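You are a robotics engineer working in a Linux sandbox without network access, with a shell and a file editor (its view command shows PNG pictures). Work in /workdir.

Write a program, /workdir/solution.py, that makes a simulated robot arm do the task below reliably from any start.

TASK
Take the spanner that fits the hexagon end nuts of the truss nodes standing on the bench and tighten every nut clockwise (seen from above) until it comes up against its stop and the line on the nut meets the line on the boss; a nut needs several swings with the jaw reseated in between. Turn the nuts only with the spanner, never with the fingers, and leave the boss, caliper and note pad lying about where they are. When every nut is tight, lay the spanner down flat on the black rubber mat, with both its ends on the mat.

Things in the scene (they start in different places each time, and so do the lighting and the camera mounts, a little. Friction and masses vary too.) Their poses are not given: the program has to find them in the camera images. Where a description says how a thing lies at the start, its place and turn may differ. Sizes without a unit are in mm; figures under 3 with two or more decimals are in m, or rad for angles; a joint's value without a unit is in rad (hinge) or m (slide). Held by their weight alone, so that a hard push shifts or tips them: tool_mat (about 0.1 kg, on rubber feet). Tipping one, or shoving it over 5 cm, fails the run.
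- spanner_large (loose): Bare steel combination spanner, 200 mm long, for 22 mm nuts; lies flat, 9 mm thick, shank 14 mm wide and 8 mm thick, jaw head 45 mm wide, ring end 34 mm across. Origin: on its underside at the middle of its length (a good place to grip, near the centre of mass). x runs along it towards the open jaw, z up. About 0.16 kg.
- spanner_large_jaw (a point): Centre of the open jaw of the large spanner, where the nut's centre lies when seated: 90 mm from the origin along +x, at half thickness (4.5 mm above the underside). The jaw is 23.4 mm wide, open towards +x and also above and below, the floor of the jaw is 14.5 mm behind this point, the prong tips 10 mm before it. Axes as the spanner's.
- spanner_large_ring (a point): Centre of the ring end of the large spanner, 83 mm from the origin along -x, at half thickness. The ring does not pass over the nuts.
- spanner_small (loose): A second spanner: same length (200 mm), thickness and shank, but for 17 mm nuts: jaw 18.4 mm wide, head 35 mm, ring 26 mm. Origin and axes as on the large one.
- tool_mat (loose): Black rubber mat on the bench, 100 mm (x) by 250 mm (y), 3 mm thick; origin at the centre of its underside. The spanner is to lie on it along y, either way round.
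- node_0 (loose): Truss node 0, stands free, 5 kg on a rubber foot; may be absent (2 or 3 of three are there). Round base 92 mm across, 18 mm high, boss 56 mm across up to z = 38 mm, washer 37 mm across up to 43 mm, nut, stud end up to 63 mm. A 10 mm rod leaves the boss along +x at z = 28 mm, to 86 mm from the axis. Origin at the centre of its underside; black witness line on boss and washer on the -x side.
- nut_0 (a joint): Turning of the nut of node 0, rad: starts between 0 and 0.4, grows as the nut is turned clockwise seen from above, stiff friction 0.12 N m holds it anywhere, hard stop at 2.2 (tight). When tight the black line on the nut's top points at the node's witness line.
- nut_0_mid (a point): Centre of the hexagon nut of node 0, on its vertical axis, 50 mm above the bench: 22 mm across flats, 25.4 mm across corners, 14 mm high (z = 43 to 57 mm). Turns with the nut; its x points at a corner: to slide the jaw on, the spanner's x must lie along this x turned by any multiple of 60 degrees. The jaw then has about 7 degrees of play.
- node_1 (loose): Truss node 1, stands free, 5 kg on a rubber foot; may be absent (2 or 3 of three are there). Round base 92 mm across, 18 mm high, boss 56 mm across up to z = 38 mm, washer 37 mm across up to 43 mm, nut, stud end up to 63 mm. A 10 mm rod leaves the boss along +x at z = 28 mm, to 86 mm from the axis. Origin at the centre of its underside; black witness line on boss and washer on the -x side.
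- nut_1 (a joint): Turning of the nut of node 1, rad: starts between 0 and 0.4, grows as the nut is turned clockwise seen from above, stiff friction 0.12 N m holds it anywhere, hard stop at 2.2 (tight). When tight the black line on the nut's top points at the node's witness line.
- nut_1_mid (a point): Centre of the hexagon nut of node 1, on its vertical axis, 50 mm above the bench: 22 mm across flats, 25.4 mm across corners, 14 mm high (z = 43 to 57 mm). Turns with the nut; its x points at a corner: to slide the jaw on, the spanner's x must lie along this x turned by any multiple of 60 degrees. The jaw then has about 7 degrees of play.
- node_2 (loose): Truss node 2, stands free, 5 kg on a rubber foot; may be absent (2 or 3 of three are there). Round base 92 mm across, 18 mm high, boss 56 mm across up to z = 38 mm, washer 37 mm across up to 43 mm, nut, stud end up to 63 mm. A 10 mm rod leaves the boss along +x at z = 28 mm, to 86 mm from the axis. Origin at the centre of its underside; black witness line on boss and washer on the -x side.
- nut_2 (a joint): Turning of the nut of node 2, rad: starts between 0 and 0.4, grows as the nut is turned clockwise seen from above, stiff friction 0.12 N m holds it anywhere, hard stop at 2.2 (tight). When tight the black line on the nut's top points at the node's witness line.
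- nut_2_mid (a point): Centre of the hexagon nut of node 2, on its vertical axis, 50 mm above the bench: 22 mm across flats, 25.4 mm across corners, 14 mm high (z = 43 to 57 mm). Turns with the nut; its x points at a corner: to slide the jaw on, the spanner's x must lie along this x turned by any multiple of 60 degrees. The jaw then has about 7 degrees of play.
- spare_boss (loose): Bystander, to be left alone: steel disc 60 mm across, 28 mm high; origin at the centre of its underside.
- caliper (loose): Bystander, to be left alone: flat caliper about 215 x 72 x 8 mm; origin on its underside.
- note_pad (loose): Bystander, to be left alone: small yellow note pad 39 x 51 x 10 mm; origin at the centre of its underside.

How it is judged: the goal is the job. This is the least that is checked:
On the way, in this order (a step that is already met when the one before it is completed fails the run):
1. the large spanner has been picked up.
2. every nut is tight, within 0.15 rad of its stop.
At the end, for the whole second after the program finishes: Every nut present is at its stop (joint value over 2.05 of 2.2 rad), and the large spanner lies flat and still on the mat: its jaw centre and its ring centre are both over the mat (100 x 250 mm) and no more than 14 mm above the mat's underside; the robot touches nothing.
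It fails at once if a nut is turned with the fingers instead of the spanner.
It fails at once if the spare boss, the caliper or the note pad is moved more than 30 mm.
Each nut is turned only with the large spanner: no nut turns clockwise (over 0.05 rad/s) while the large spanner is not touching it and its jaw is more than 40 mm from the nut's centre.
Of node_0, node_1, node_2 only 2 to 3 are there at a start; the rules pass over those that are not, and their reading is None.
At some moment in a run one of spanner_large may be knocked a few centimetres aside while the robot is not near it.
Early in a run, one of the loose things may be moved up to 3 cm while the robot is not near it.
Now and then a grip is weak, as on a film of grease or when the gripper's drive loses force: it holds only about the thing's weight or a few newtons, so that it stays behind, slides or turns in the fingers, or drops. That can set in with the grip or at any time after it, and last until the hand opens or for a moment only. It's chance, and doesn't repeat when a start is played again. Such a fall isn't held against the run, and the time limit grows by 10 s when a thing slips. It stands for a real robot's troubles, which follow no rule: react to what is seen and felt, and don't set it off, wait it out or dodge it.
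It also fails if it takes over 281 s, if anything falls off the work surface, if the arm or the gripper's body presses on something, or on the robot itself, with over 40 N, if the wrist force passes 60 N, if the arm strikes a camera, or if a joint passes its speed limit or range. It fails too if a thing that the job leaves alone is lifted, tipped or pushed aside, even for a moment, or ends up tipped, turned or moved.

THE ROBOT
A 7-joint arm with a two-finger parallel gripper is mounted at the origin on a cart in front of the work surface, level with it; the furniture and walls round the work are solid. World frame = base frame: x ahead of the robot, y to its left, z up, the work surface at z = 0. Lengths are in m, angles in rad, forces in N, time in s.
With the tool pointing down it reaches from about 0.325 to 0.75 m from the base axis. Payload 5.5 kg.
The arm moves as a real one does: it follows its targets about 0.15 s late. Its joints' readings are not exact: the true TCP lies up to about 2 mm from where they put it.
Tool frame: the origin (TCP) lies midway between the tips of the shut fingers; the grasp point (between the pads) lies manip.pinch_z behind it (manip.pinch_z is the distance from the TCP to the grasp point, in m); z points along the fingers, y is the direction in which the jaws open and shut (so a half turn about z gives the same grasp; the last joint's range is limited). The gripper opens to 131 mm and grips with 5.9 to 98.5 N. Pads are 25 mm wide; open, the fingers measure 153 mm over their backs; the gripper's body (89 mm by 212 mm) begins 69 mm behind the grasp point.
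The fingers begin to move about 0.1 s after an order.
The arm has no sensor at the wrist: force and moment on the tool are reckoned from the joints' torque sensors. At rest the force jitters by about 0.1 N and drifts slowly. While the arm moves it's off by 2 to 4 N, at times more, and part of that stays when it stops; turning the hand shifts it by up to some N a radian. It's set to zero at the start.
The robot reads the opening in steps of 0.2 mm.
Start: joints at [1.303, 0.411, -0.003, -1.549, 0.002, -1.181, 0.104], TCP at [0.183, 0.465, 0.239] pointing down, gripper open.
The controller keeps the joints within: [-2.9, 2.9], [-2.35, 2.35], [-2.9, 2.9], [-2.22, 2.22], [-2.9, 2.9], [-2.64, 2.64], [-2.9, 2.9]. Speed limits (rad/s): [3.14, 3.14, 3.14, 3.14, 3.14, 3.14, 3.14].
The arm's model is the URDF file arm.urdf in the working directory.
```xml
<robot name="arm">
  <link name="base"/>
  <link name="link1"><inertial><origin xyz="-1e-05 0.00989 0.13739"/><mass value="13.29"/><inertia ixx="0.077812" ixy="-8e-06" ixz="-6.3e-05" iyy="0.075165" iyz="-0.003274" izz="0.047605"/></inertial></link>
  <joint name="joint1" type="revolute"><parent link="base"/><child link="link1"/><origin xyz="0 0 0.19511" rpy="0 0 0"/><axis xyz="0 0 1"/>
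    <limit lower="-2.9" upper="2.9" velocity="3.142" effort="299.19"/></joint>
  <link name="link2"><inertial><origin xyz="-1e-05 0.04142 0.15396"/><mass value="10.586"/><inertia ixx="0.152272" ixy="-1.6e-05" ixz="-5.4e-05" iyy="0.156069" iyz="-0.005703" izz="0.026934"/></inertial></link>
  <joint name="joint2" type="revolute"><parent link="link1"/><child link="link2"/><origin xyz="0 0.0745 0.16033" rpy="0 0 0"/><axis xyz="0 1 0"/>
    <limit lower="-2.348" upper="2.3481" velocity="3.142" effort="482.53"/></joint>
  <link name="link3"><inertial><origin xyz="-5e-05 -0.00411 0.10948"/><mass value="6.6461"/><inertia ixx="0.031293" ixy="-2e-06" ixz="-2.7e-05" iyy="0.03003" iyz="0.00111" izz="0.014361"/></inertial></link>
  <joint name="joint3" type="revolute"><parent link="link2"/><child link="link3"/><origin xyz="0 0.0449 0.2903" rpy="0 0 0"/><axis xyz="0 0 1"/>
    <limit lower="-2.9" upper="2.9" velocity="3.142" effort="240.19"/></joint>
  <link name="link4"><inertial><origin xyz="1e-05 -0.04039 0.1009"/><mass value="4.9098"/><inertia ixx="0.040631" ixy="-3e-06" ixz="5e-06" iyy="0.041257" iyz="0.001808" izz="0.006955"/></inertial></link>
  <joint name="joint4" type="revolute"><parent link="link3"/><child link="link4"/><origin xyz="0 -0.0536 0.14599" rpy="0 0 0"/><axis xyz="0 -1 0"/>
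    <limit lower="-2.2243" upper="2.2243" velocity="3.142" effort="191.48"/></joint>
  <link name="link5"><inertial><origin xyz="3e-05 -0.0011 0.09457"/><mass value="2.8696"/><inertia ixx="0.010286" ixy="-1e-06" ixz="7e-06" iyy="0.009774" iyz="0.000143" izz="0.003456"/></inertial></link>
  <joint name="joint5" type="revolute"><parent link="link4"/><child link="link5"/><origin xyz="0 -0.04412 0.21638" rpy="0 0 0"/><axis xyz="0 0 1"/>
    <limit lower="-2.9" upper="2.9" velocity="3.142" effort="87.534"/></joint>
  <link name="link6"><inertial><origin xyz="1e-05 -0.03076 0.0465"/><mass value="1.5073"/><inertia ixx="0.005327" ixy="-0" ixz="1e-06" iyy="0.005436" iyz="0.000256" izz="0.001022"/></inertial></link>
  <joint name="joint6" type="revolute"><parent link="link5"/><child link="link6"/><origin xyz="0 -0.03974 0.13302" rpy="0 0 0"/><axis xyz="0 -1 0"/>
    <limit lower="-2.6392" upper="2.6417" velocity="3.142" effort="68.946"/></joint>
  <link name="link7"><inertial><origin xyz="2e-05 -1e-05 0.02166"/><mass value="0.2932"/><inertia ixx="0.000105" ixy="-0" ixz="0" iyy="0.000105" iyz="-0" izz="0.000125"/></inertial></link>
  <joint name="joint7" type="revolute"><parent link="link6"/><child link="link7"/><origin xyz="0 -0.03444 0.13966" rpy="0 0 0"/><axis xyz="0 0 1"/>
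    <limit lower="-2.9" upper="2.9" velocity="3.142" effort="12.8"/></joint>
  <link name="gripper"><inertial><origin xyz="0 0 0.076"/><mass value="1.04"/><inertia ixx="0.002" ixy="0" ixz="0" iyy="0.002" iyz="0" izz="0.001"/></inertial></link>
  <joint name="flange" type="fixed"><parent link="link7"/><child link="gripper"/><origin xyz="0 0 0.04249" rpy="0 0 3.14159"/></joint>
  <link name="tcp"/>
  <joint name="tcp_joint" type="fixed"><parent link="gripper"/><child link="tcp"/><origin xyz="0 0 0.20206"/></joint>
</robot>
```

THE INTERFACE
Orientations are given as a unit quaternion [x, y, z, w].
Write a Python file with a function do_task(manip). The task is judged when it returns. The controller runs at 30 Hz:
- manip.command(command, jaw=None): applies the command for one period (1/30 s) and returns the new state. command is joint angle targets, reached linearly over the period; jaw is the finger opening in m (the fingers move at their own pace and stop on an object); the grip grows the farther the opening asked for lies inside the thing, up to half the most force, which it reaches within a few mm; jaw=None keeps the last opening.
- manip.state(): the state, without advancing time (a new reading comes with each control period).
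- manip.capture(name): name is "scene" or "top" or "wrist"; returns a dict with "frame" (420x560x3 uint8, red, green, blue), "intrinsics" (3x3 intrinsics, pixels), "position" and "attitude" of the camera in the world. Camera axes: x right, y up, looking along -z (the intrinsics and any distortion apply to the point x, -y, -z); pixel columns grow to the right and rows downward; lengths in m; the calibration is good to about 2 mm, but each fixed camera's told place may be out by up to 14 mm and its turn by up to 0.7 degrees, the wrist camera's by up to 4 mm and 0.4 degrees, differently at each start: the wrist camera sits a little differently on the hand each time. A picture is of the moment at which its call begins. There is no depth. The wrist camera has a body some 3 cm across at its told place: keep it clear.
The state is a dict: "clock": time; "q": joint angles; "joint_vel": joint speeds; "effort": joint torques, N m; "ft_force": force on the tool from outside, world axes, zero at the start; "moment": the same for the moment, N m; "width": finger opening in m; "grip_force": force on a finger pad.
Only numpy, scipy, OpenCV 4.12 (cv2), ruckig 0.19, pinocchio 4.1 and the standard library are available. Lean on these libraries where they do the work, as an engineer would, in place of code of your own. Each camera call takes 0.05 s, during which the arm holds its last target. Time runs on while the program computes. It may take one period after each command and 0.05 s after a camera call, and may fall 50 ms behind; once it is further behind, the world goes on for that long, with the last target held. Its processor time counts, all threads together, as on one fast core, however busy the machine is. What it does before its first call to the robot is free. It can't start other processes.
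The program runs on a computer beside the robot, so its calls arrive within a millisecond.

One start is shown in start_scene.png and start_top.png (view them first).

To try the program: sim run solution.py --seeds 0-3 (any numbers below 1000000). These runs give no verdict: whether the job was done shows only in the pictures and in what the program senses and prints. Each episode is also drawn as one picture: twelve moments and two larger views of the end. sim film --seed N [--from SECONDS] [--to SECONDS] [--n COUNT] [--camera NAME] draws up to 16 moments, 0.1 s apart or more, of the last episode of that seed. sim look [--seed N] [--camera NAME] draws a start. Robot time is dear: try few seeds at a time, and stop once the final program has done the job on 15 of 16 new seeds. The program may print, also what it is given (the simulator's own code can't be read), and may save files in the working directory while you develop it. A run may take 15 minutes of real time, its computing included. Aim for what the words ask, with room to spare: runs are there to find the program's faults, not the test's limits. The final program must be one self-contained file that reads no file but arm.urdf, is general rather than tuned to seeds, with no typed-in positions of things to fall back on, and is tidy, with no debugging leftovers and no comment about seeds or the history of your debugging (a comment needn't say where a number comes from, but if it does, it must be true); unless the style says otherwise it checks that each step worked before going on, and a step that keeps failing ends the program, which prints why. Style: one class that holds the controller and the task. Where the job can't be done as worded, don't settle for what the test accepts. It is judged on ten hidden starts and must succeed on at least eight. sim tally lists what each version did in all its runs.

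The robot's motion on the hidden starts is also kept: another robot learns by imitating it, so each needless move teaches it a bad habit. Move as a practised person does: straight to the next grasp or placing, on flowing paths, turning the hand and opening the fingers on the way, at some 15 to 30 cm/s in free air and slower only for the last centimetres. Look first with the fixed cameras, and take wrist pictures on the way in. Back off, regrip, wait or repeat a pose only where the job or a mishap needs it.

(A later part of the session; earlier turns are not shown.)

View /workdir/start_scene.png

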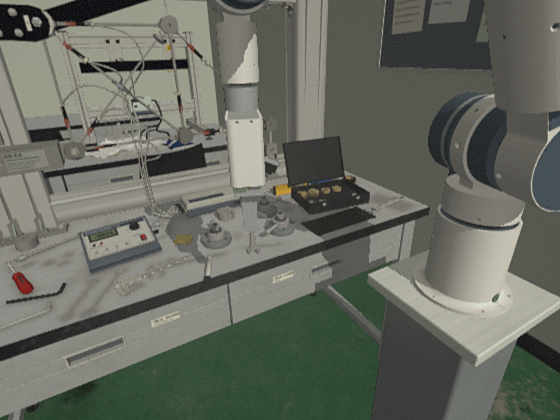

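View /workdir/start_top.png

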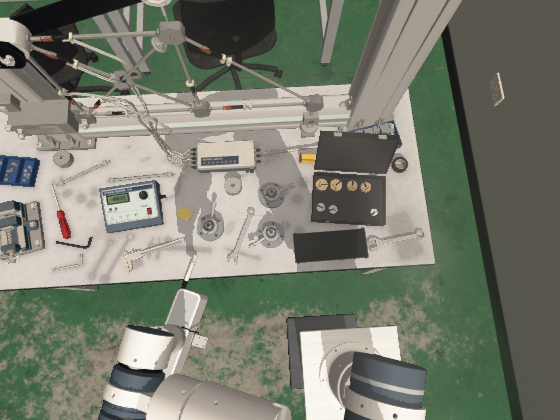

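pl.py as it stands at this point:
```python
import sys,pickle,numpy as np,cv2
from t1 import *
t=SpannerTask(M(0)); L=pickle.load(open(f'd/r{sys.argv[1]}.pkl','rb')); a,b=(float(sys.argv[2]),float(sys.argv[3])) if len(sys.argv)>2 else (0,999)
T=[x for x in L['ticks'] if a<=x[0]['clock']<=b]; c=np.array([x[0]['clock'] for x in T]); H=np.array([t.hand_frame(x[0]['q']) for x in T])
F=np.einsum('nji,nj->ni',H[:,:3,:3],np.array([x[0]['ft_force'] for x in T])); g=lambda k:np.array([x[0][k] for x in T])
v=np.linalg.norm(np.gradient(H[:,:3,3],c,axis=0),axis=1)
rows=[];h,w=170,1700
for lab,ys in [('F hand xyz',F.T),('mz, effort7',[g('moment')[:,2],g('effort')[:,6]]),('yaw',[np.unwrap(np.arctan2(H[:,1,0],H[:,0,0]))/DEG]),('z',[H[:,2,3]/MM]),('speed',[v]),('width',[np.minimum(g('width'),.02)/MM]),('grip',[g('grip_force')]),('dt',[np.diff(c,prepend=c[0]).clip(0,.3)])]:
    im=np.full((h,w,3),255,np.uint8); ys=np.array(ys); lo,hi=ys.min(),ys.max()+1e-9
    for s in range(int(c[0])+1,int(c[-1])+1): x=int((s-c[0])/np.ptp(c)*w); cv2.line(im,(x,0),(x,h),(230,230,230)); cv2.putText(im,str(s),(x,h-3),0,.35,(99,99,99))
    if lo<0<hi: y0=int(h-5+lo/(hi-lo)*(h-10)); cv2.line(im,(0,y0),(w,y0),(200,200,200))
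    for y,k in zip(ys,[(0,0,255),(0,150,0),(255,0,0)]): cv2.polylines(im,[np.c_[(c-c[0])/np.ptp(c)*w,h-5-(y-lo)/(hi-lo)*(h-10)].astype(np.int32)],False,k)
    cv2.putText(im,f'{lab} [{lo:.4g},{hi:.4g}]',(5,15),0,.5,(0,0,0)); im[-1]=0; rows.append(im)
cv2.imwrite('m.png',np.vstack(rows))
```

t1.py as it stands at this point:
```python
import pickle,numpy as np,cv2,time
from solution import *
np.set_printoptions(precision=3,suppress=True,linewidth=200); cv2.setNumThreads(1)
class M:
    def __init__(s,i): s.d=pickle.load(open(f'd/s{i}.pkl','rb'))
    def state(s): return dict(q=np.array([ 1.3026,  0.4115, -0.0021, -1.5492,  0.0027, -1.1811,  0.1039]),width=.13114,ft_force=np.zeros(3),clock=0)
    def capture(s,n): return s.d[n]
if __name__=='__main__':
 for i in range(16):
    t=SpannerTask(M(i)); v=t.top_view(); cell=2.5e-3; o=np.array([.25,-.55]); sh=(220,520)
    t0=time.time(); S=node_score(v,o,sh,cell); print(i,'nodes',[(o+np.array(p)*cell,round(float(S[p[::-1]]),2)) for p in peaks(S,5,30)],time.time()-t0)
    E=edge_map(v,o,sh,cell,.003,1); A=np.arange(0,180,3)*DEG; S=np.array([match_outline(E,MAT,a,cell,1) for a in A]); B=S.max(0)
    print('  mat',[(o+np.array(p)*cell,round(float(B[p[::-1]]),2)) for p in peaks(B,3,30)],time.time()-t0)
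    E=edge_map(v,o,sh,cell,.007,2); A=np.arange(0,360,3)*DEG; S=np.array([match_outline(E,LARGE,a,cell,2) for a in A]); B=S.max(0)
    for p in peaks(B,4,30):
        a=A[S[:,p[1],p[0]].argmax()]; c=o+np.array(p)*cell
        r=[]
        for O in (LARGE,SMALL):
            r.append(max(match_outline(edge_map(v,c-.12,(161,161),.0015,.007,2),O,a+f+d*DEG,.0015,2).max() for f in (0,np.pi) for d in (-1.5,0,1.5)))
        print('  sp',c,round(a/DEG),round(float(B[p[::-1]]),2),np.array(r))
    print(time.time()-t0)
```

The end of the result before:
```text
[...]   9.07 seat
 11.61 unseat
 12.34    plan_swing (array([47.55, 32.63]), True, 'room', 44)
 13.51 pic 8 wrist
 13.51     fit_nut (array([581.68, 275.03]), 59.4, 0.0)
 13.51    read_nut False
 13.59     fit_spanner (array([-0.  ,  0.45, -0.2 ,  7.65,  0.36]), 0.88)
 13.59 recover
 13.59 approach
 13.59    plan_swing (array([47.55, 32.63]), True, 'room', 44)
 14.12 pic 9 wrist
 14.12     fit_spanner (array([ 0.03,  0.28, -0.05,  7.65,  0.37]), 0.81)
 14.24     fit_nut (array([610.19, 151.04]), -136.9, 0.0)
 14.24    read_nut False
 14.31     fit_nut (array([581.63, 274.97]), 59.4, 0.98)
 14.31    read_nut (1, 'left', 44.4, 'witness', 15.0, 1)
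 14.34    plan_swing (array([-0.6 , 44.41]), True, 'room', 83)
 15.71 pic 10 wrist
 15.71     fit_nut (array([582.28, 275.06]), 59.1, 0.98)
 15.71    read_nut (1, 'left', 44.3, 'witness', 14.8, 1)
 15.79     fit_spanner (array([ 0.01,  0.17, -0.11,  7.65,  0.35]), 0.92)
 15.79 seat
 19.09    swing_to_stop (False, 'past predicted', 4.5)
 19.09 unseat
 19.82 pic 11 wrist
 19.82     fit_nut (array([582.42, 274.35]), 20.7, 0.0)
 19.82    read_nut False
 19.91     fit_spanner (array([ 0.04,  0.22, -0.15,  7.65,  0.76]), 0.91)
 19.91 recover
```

```bash
cd /workdir; cat > pv.py <<'E'
import sys,pickle,numpy as np,cv2
L=pickle.load(open(f'd/r{sys.argv[1]}.pkl','rb')); idx=list(map(int,sys.argv[3:])); z=sys.argv[2]=='z'
ims=[L['pics'][i][2]['frame'][...,::-1] for i in idx]
ims=[cv2.resize(f[:150,160:360],None,fx=2.8,fy=2.8,interpolation=cv2.INTER_CUBIC) if z else f for f in ims]
while len(ims)%3: ims.append(ims[0]*0)
cv2.imwrite('m2.png',np.vstack([np.hstack(ims[i:i+3]) for i in range(0,len(ims),3)]))
E
python pv.py 1095 z 5 6 7 8 10 11; python pl.py 1095
```

View /workdir/m2.png

View /workdir/m.png

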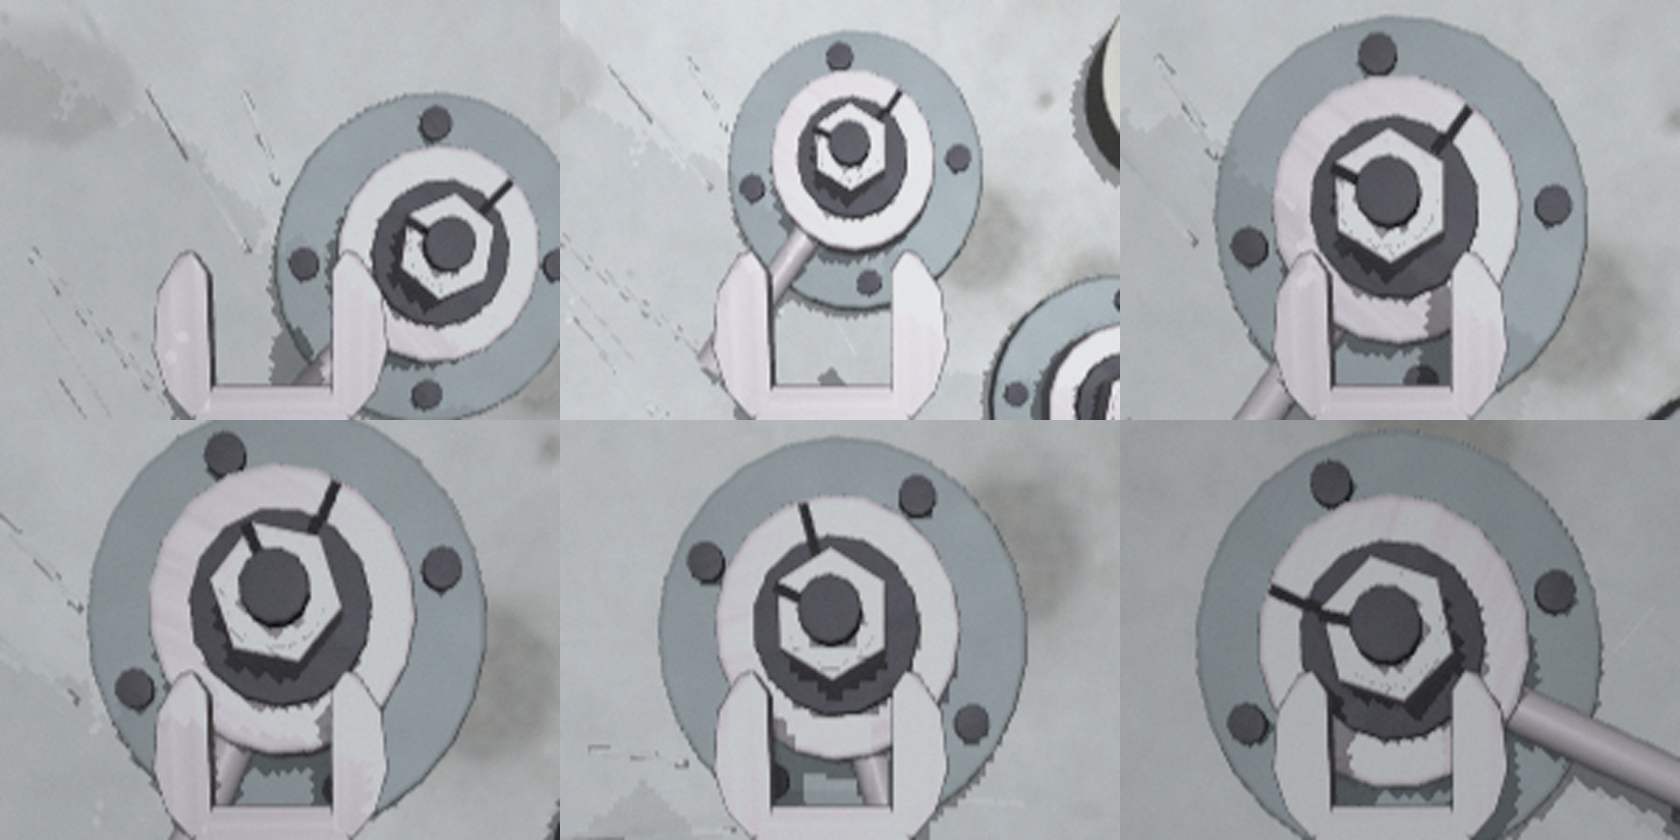

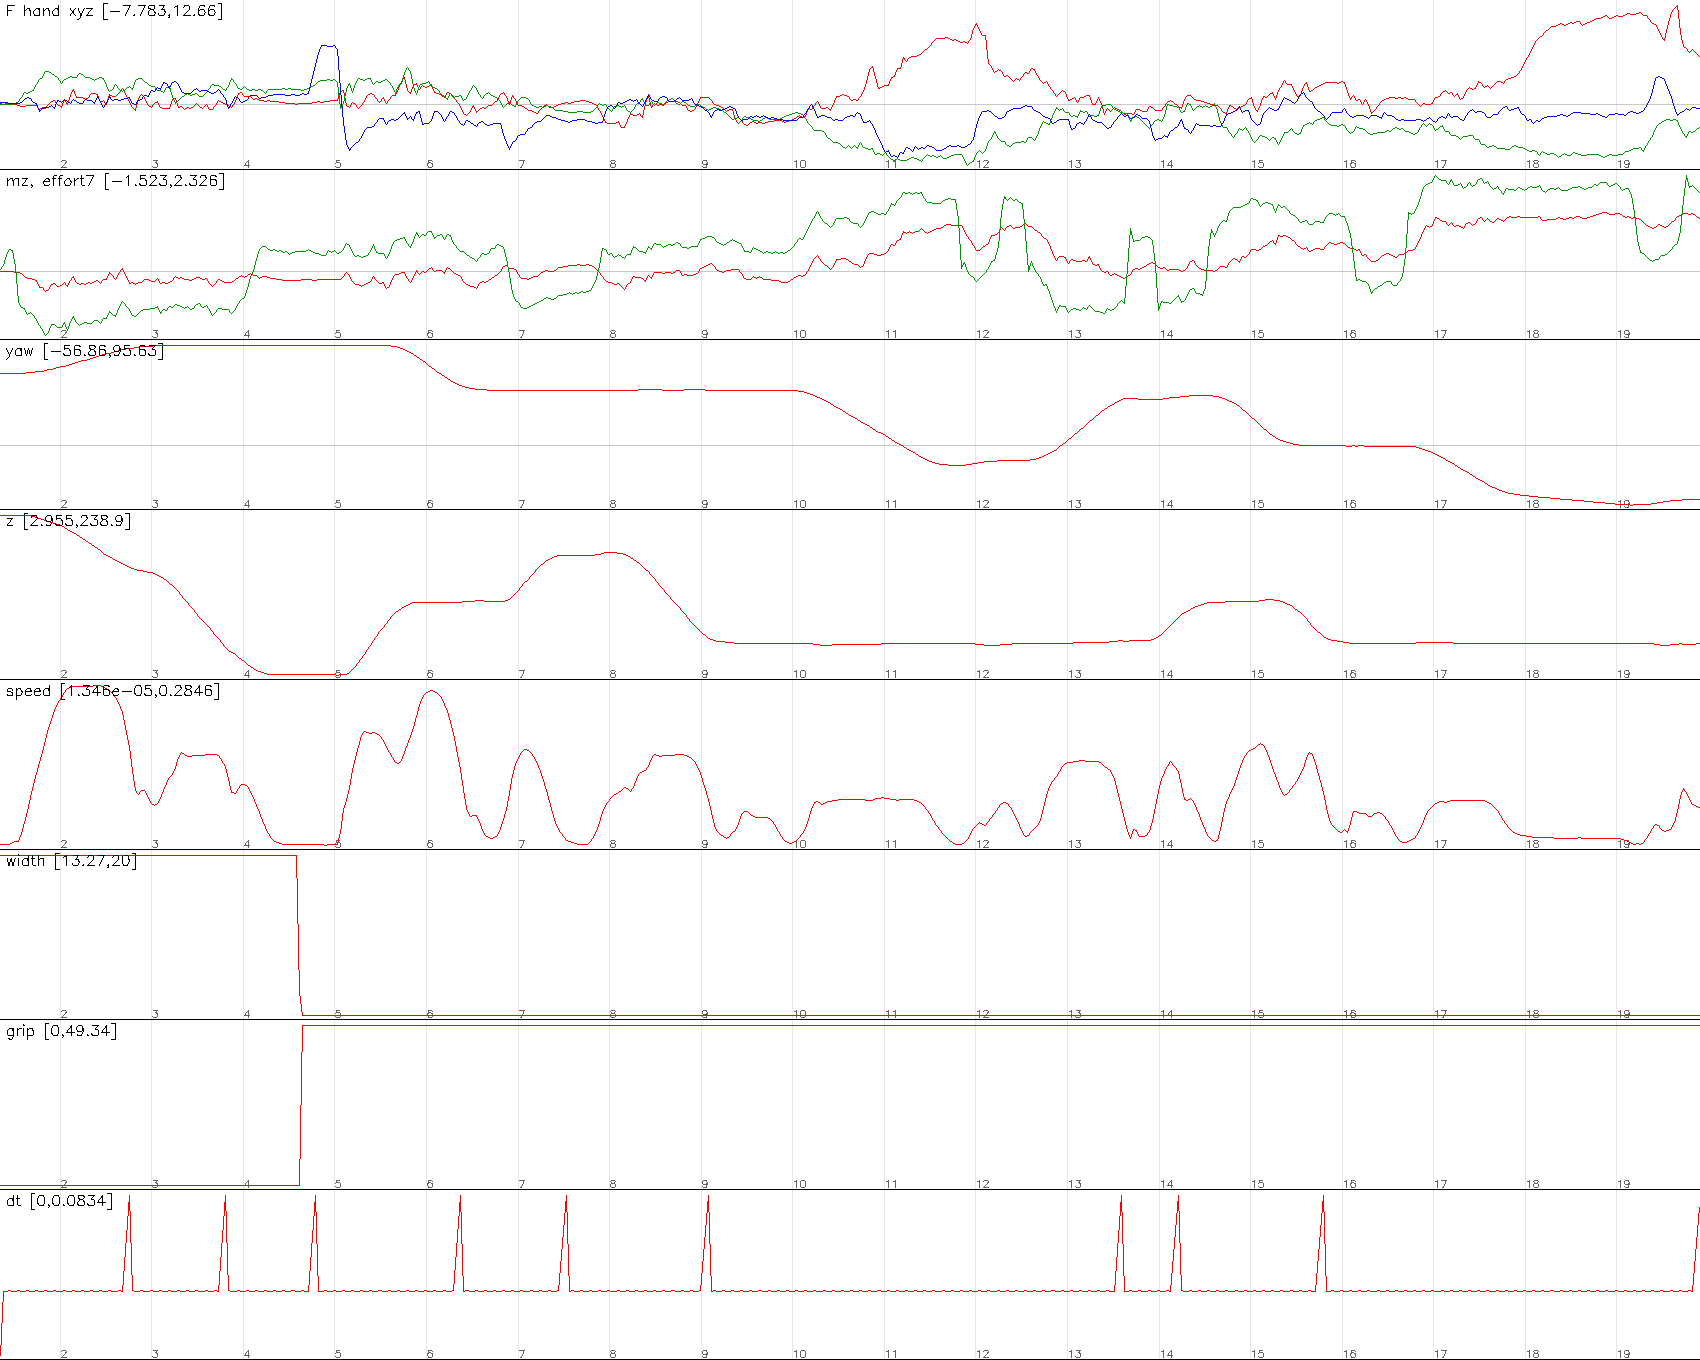

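```bash
cd /workdir; cat > po.py <<'E'
import sys
from t1 import *
def getview(L,i):
    n,st,c,held=L['pics'][i]; t=SpannerTask(M(0)); t.mount=L['mount']; t.held=held; t.state=st
    t.manip=SimpleNamespace(state=lambda:st,capture=lambda n:c); return t,t.view(n)
if __name__=='__main__':
  L=pickle.load(open(f'd/r{sys.argv[1]}.pkl','rb')); c=np.array(sys.argv[2:4],float)/1000; ims=[]
  for i in map(int,sys.argv[4:]):
    t,v=getview(L,i); g=grid_about(c,.035,.00015); p,l,s=fit_nut(v,c); print(i,p/MM,l/DEG,s,t.measured_pose()/[MM,MM,MM,DEG])
    ims.append(np.vstack([plan_view(v,v.colour,g,z)[::-1,:,::-1] for z in (.057,.038)]))
  cv2.imwrite('m2.png',np.hstack(ims))
E
python po.py 1095 582 275 7 8 10 11; python pl.py 1095 9 20; sim film --seed 6 --from 9.7 --to 12.3 --n 12 --camera wrist
```

View /workdir/m2.png

```text
7 [581.379 274.861] 112.52239450858154 0.9791666666666666 [513.894 184.538  66.51   52.742]
8 [581.679 275.029] 59.3112876607172 0.0 [493.518 202.352  52.568  40.127]
10 [582.277 275.059] 59.12835937557272 0.9791666666666666 [468.578 275.346  69.884  -0.551]
11 [582.418 274.345] 20.777130583875476 0.0 [515.958 358.309  48.522 -51.724]
picture: /workdir/pics/part_0_6.png
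```

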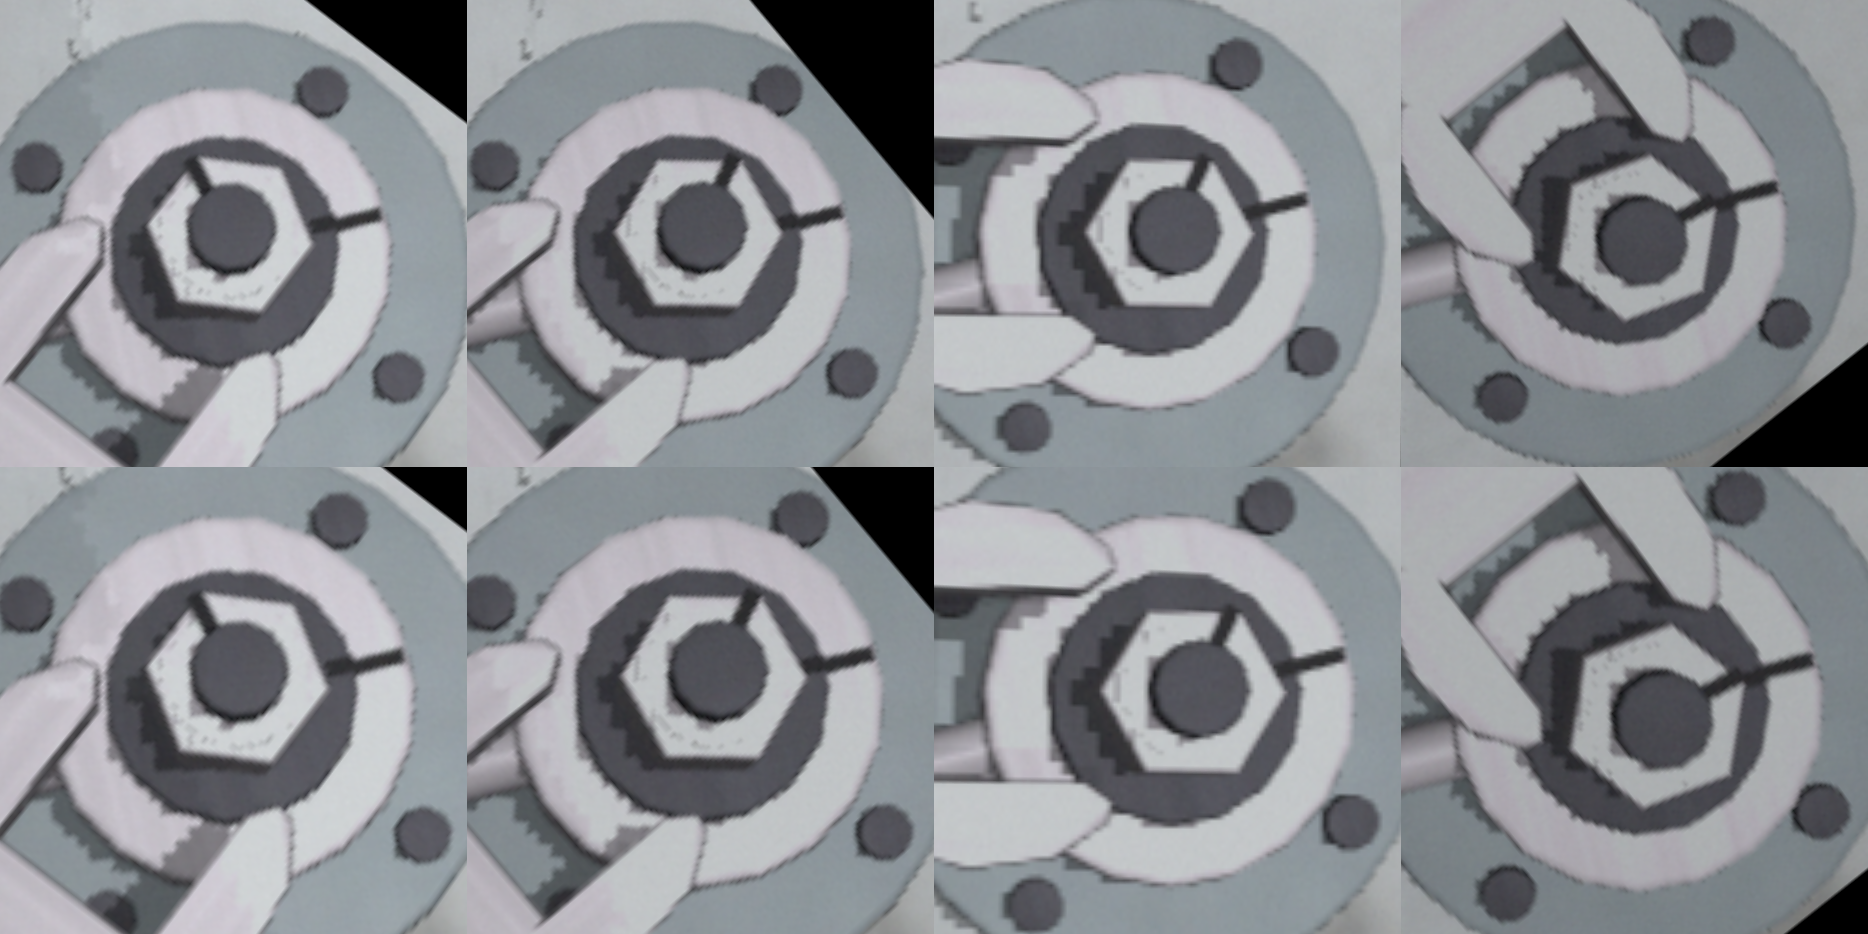

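View /workdir/pics/part_0_6.png

View /workdir/m.png

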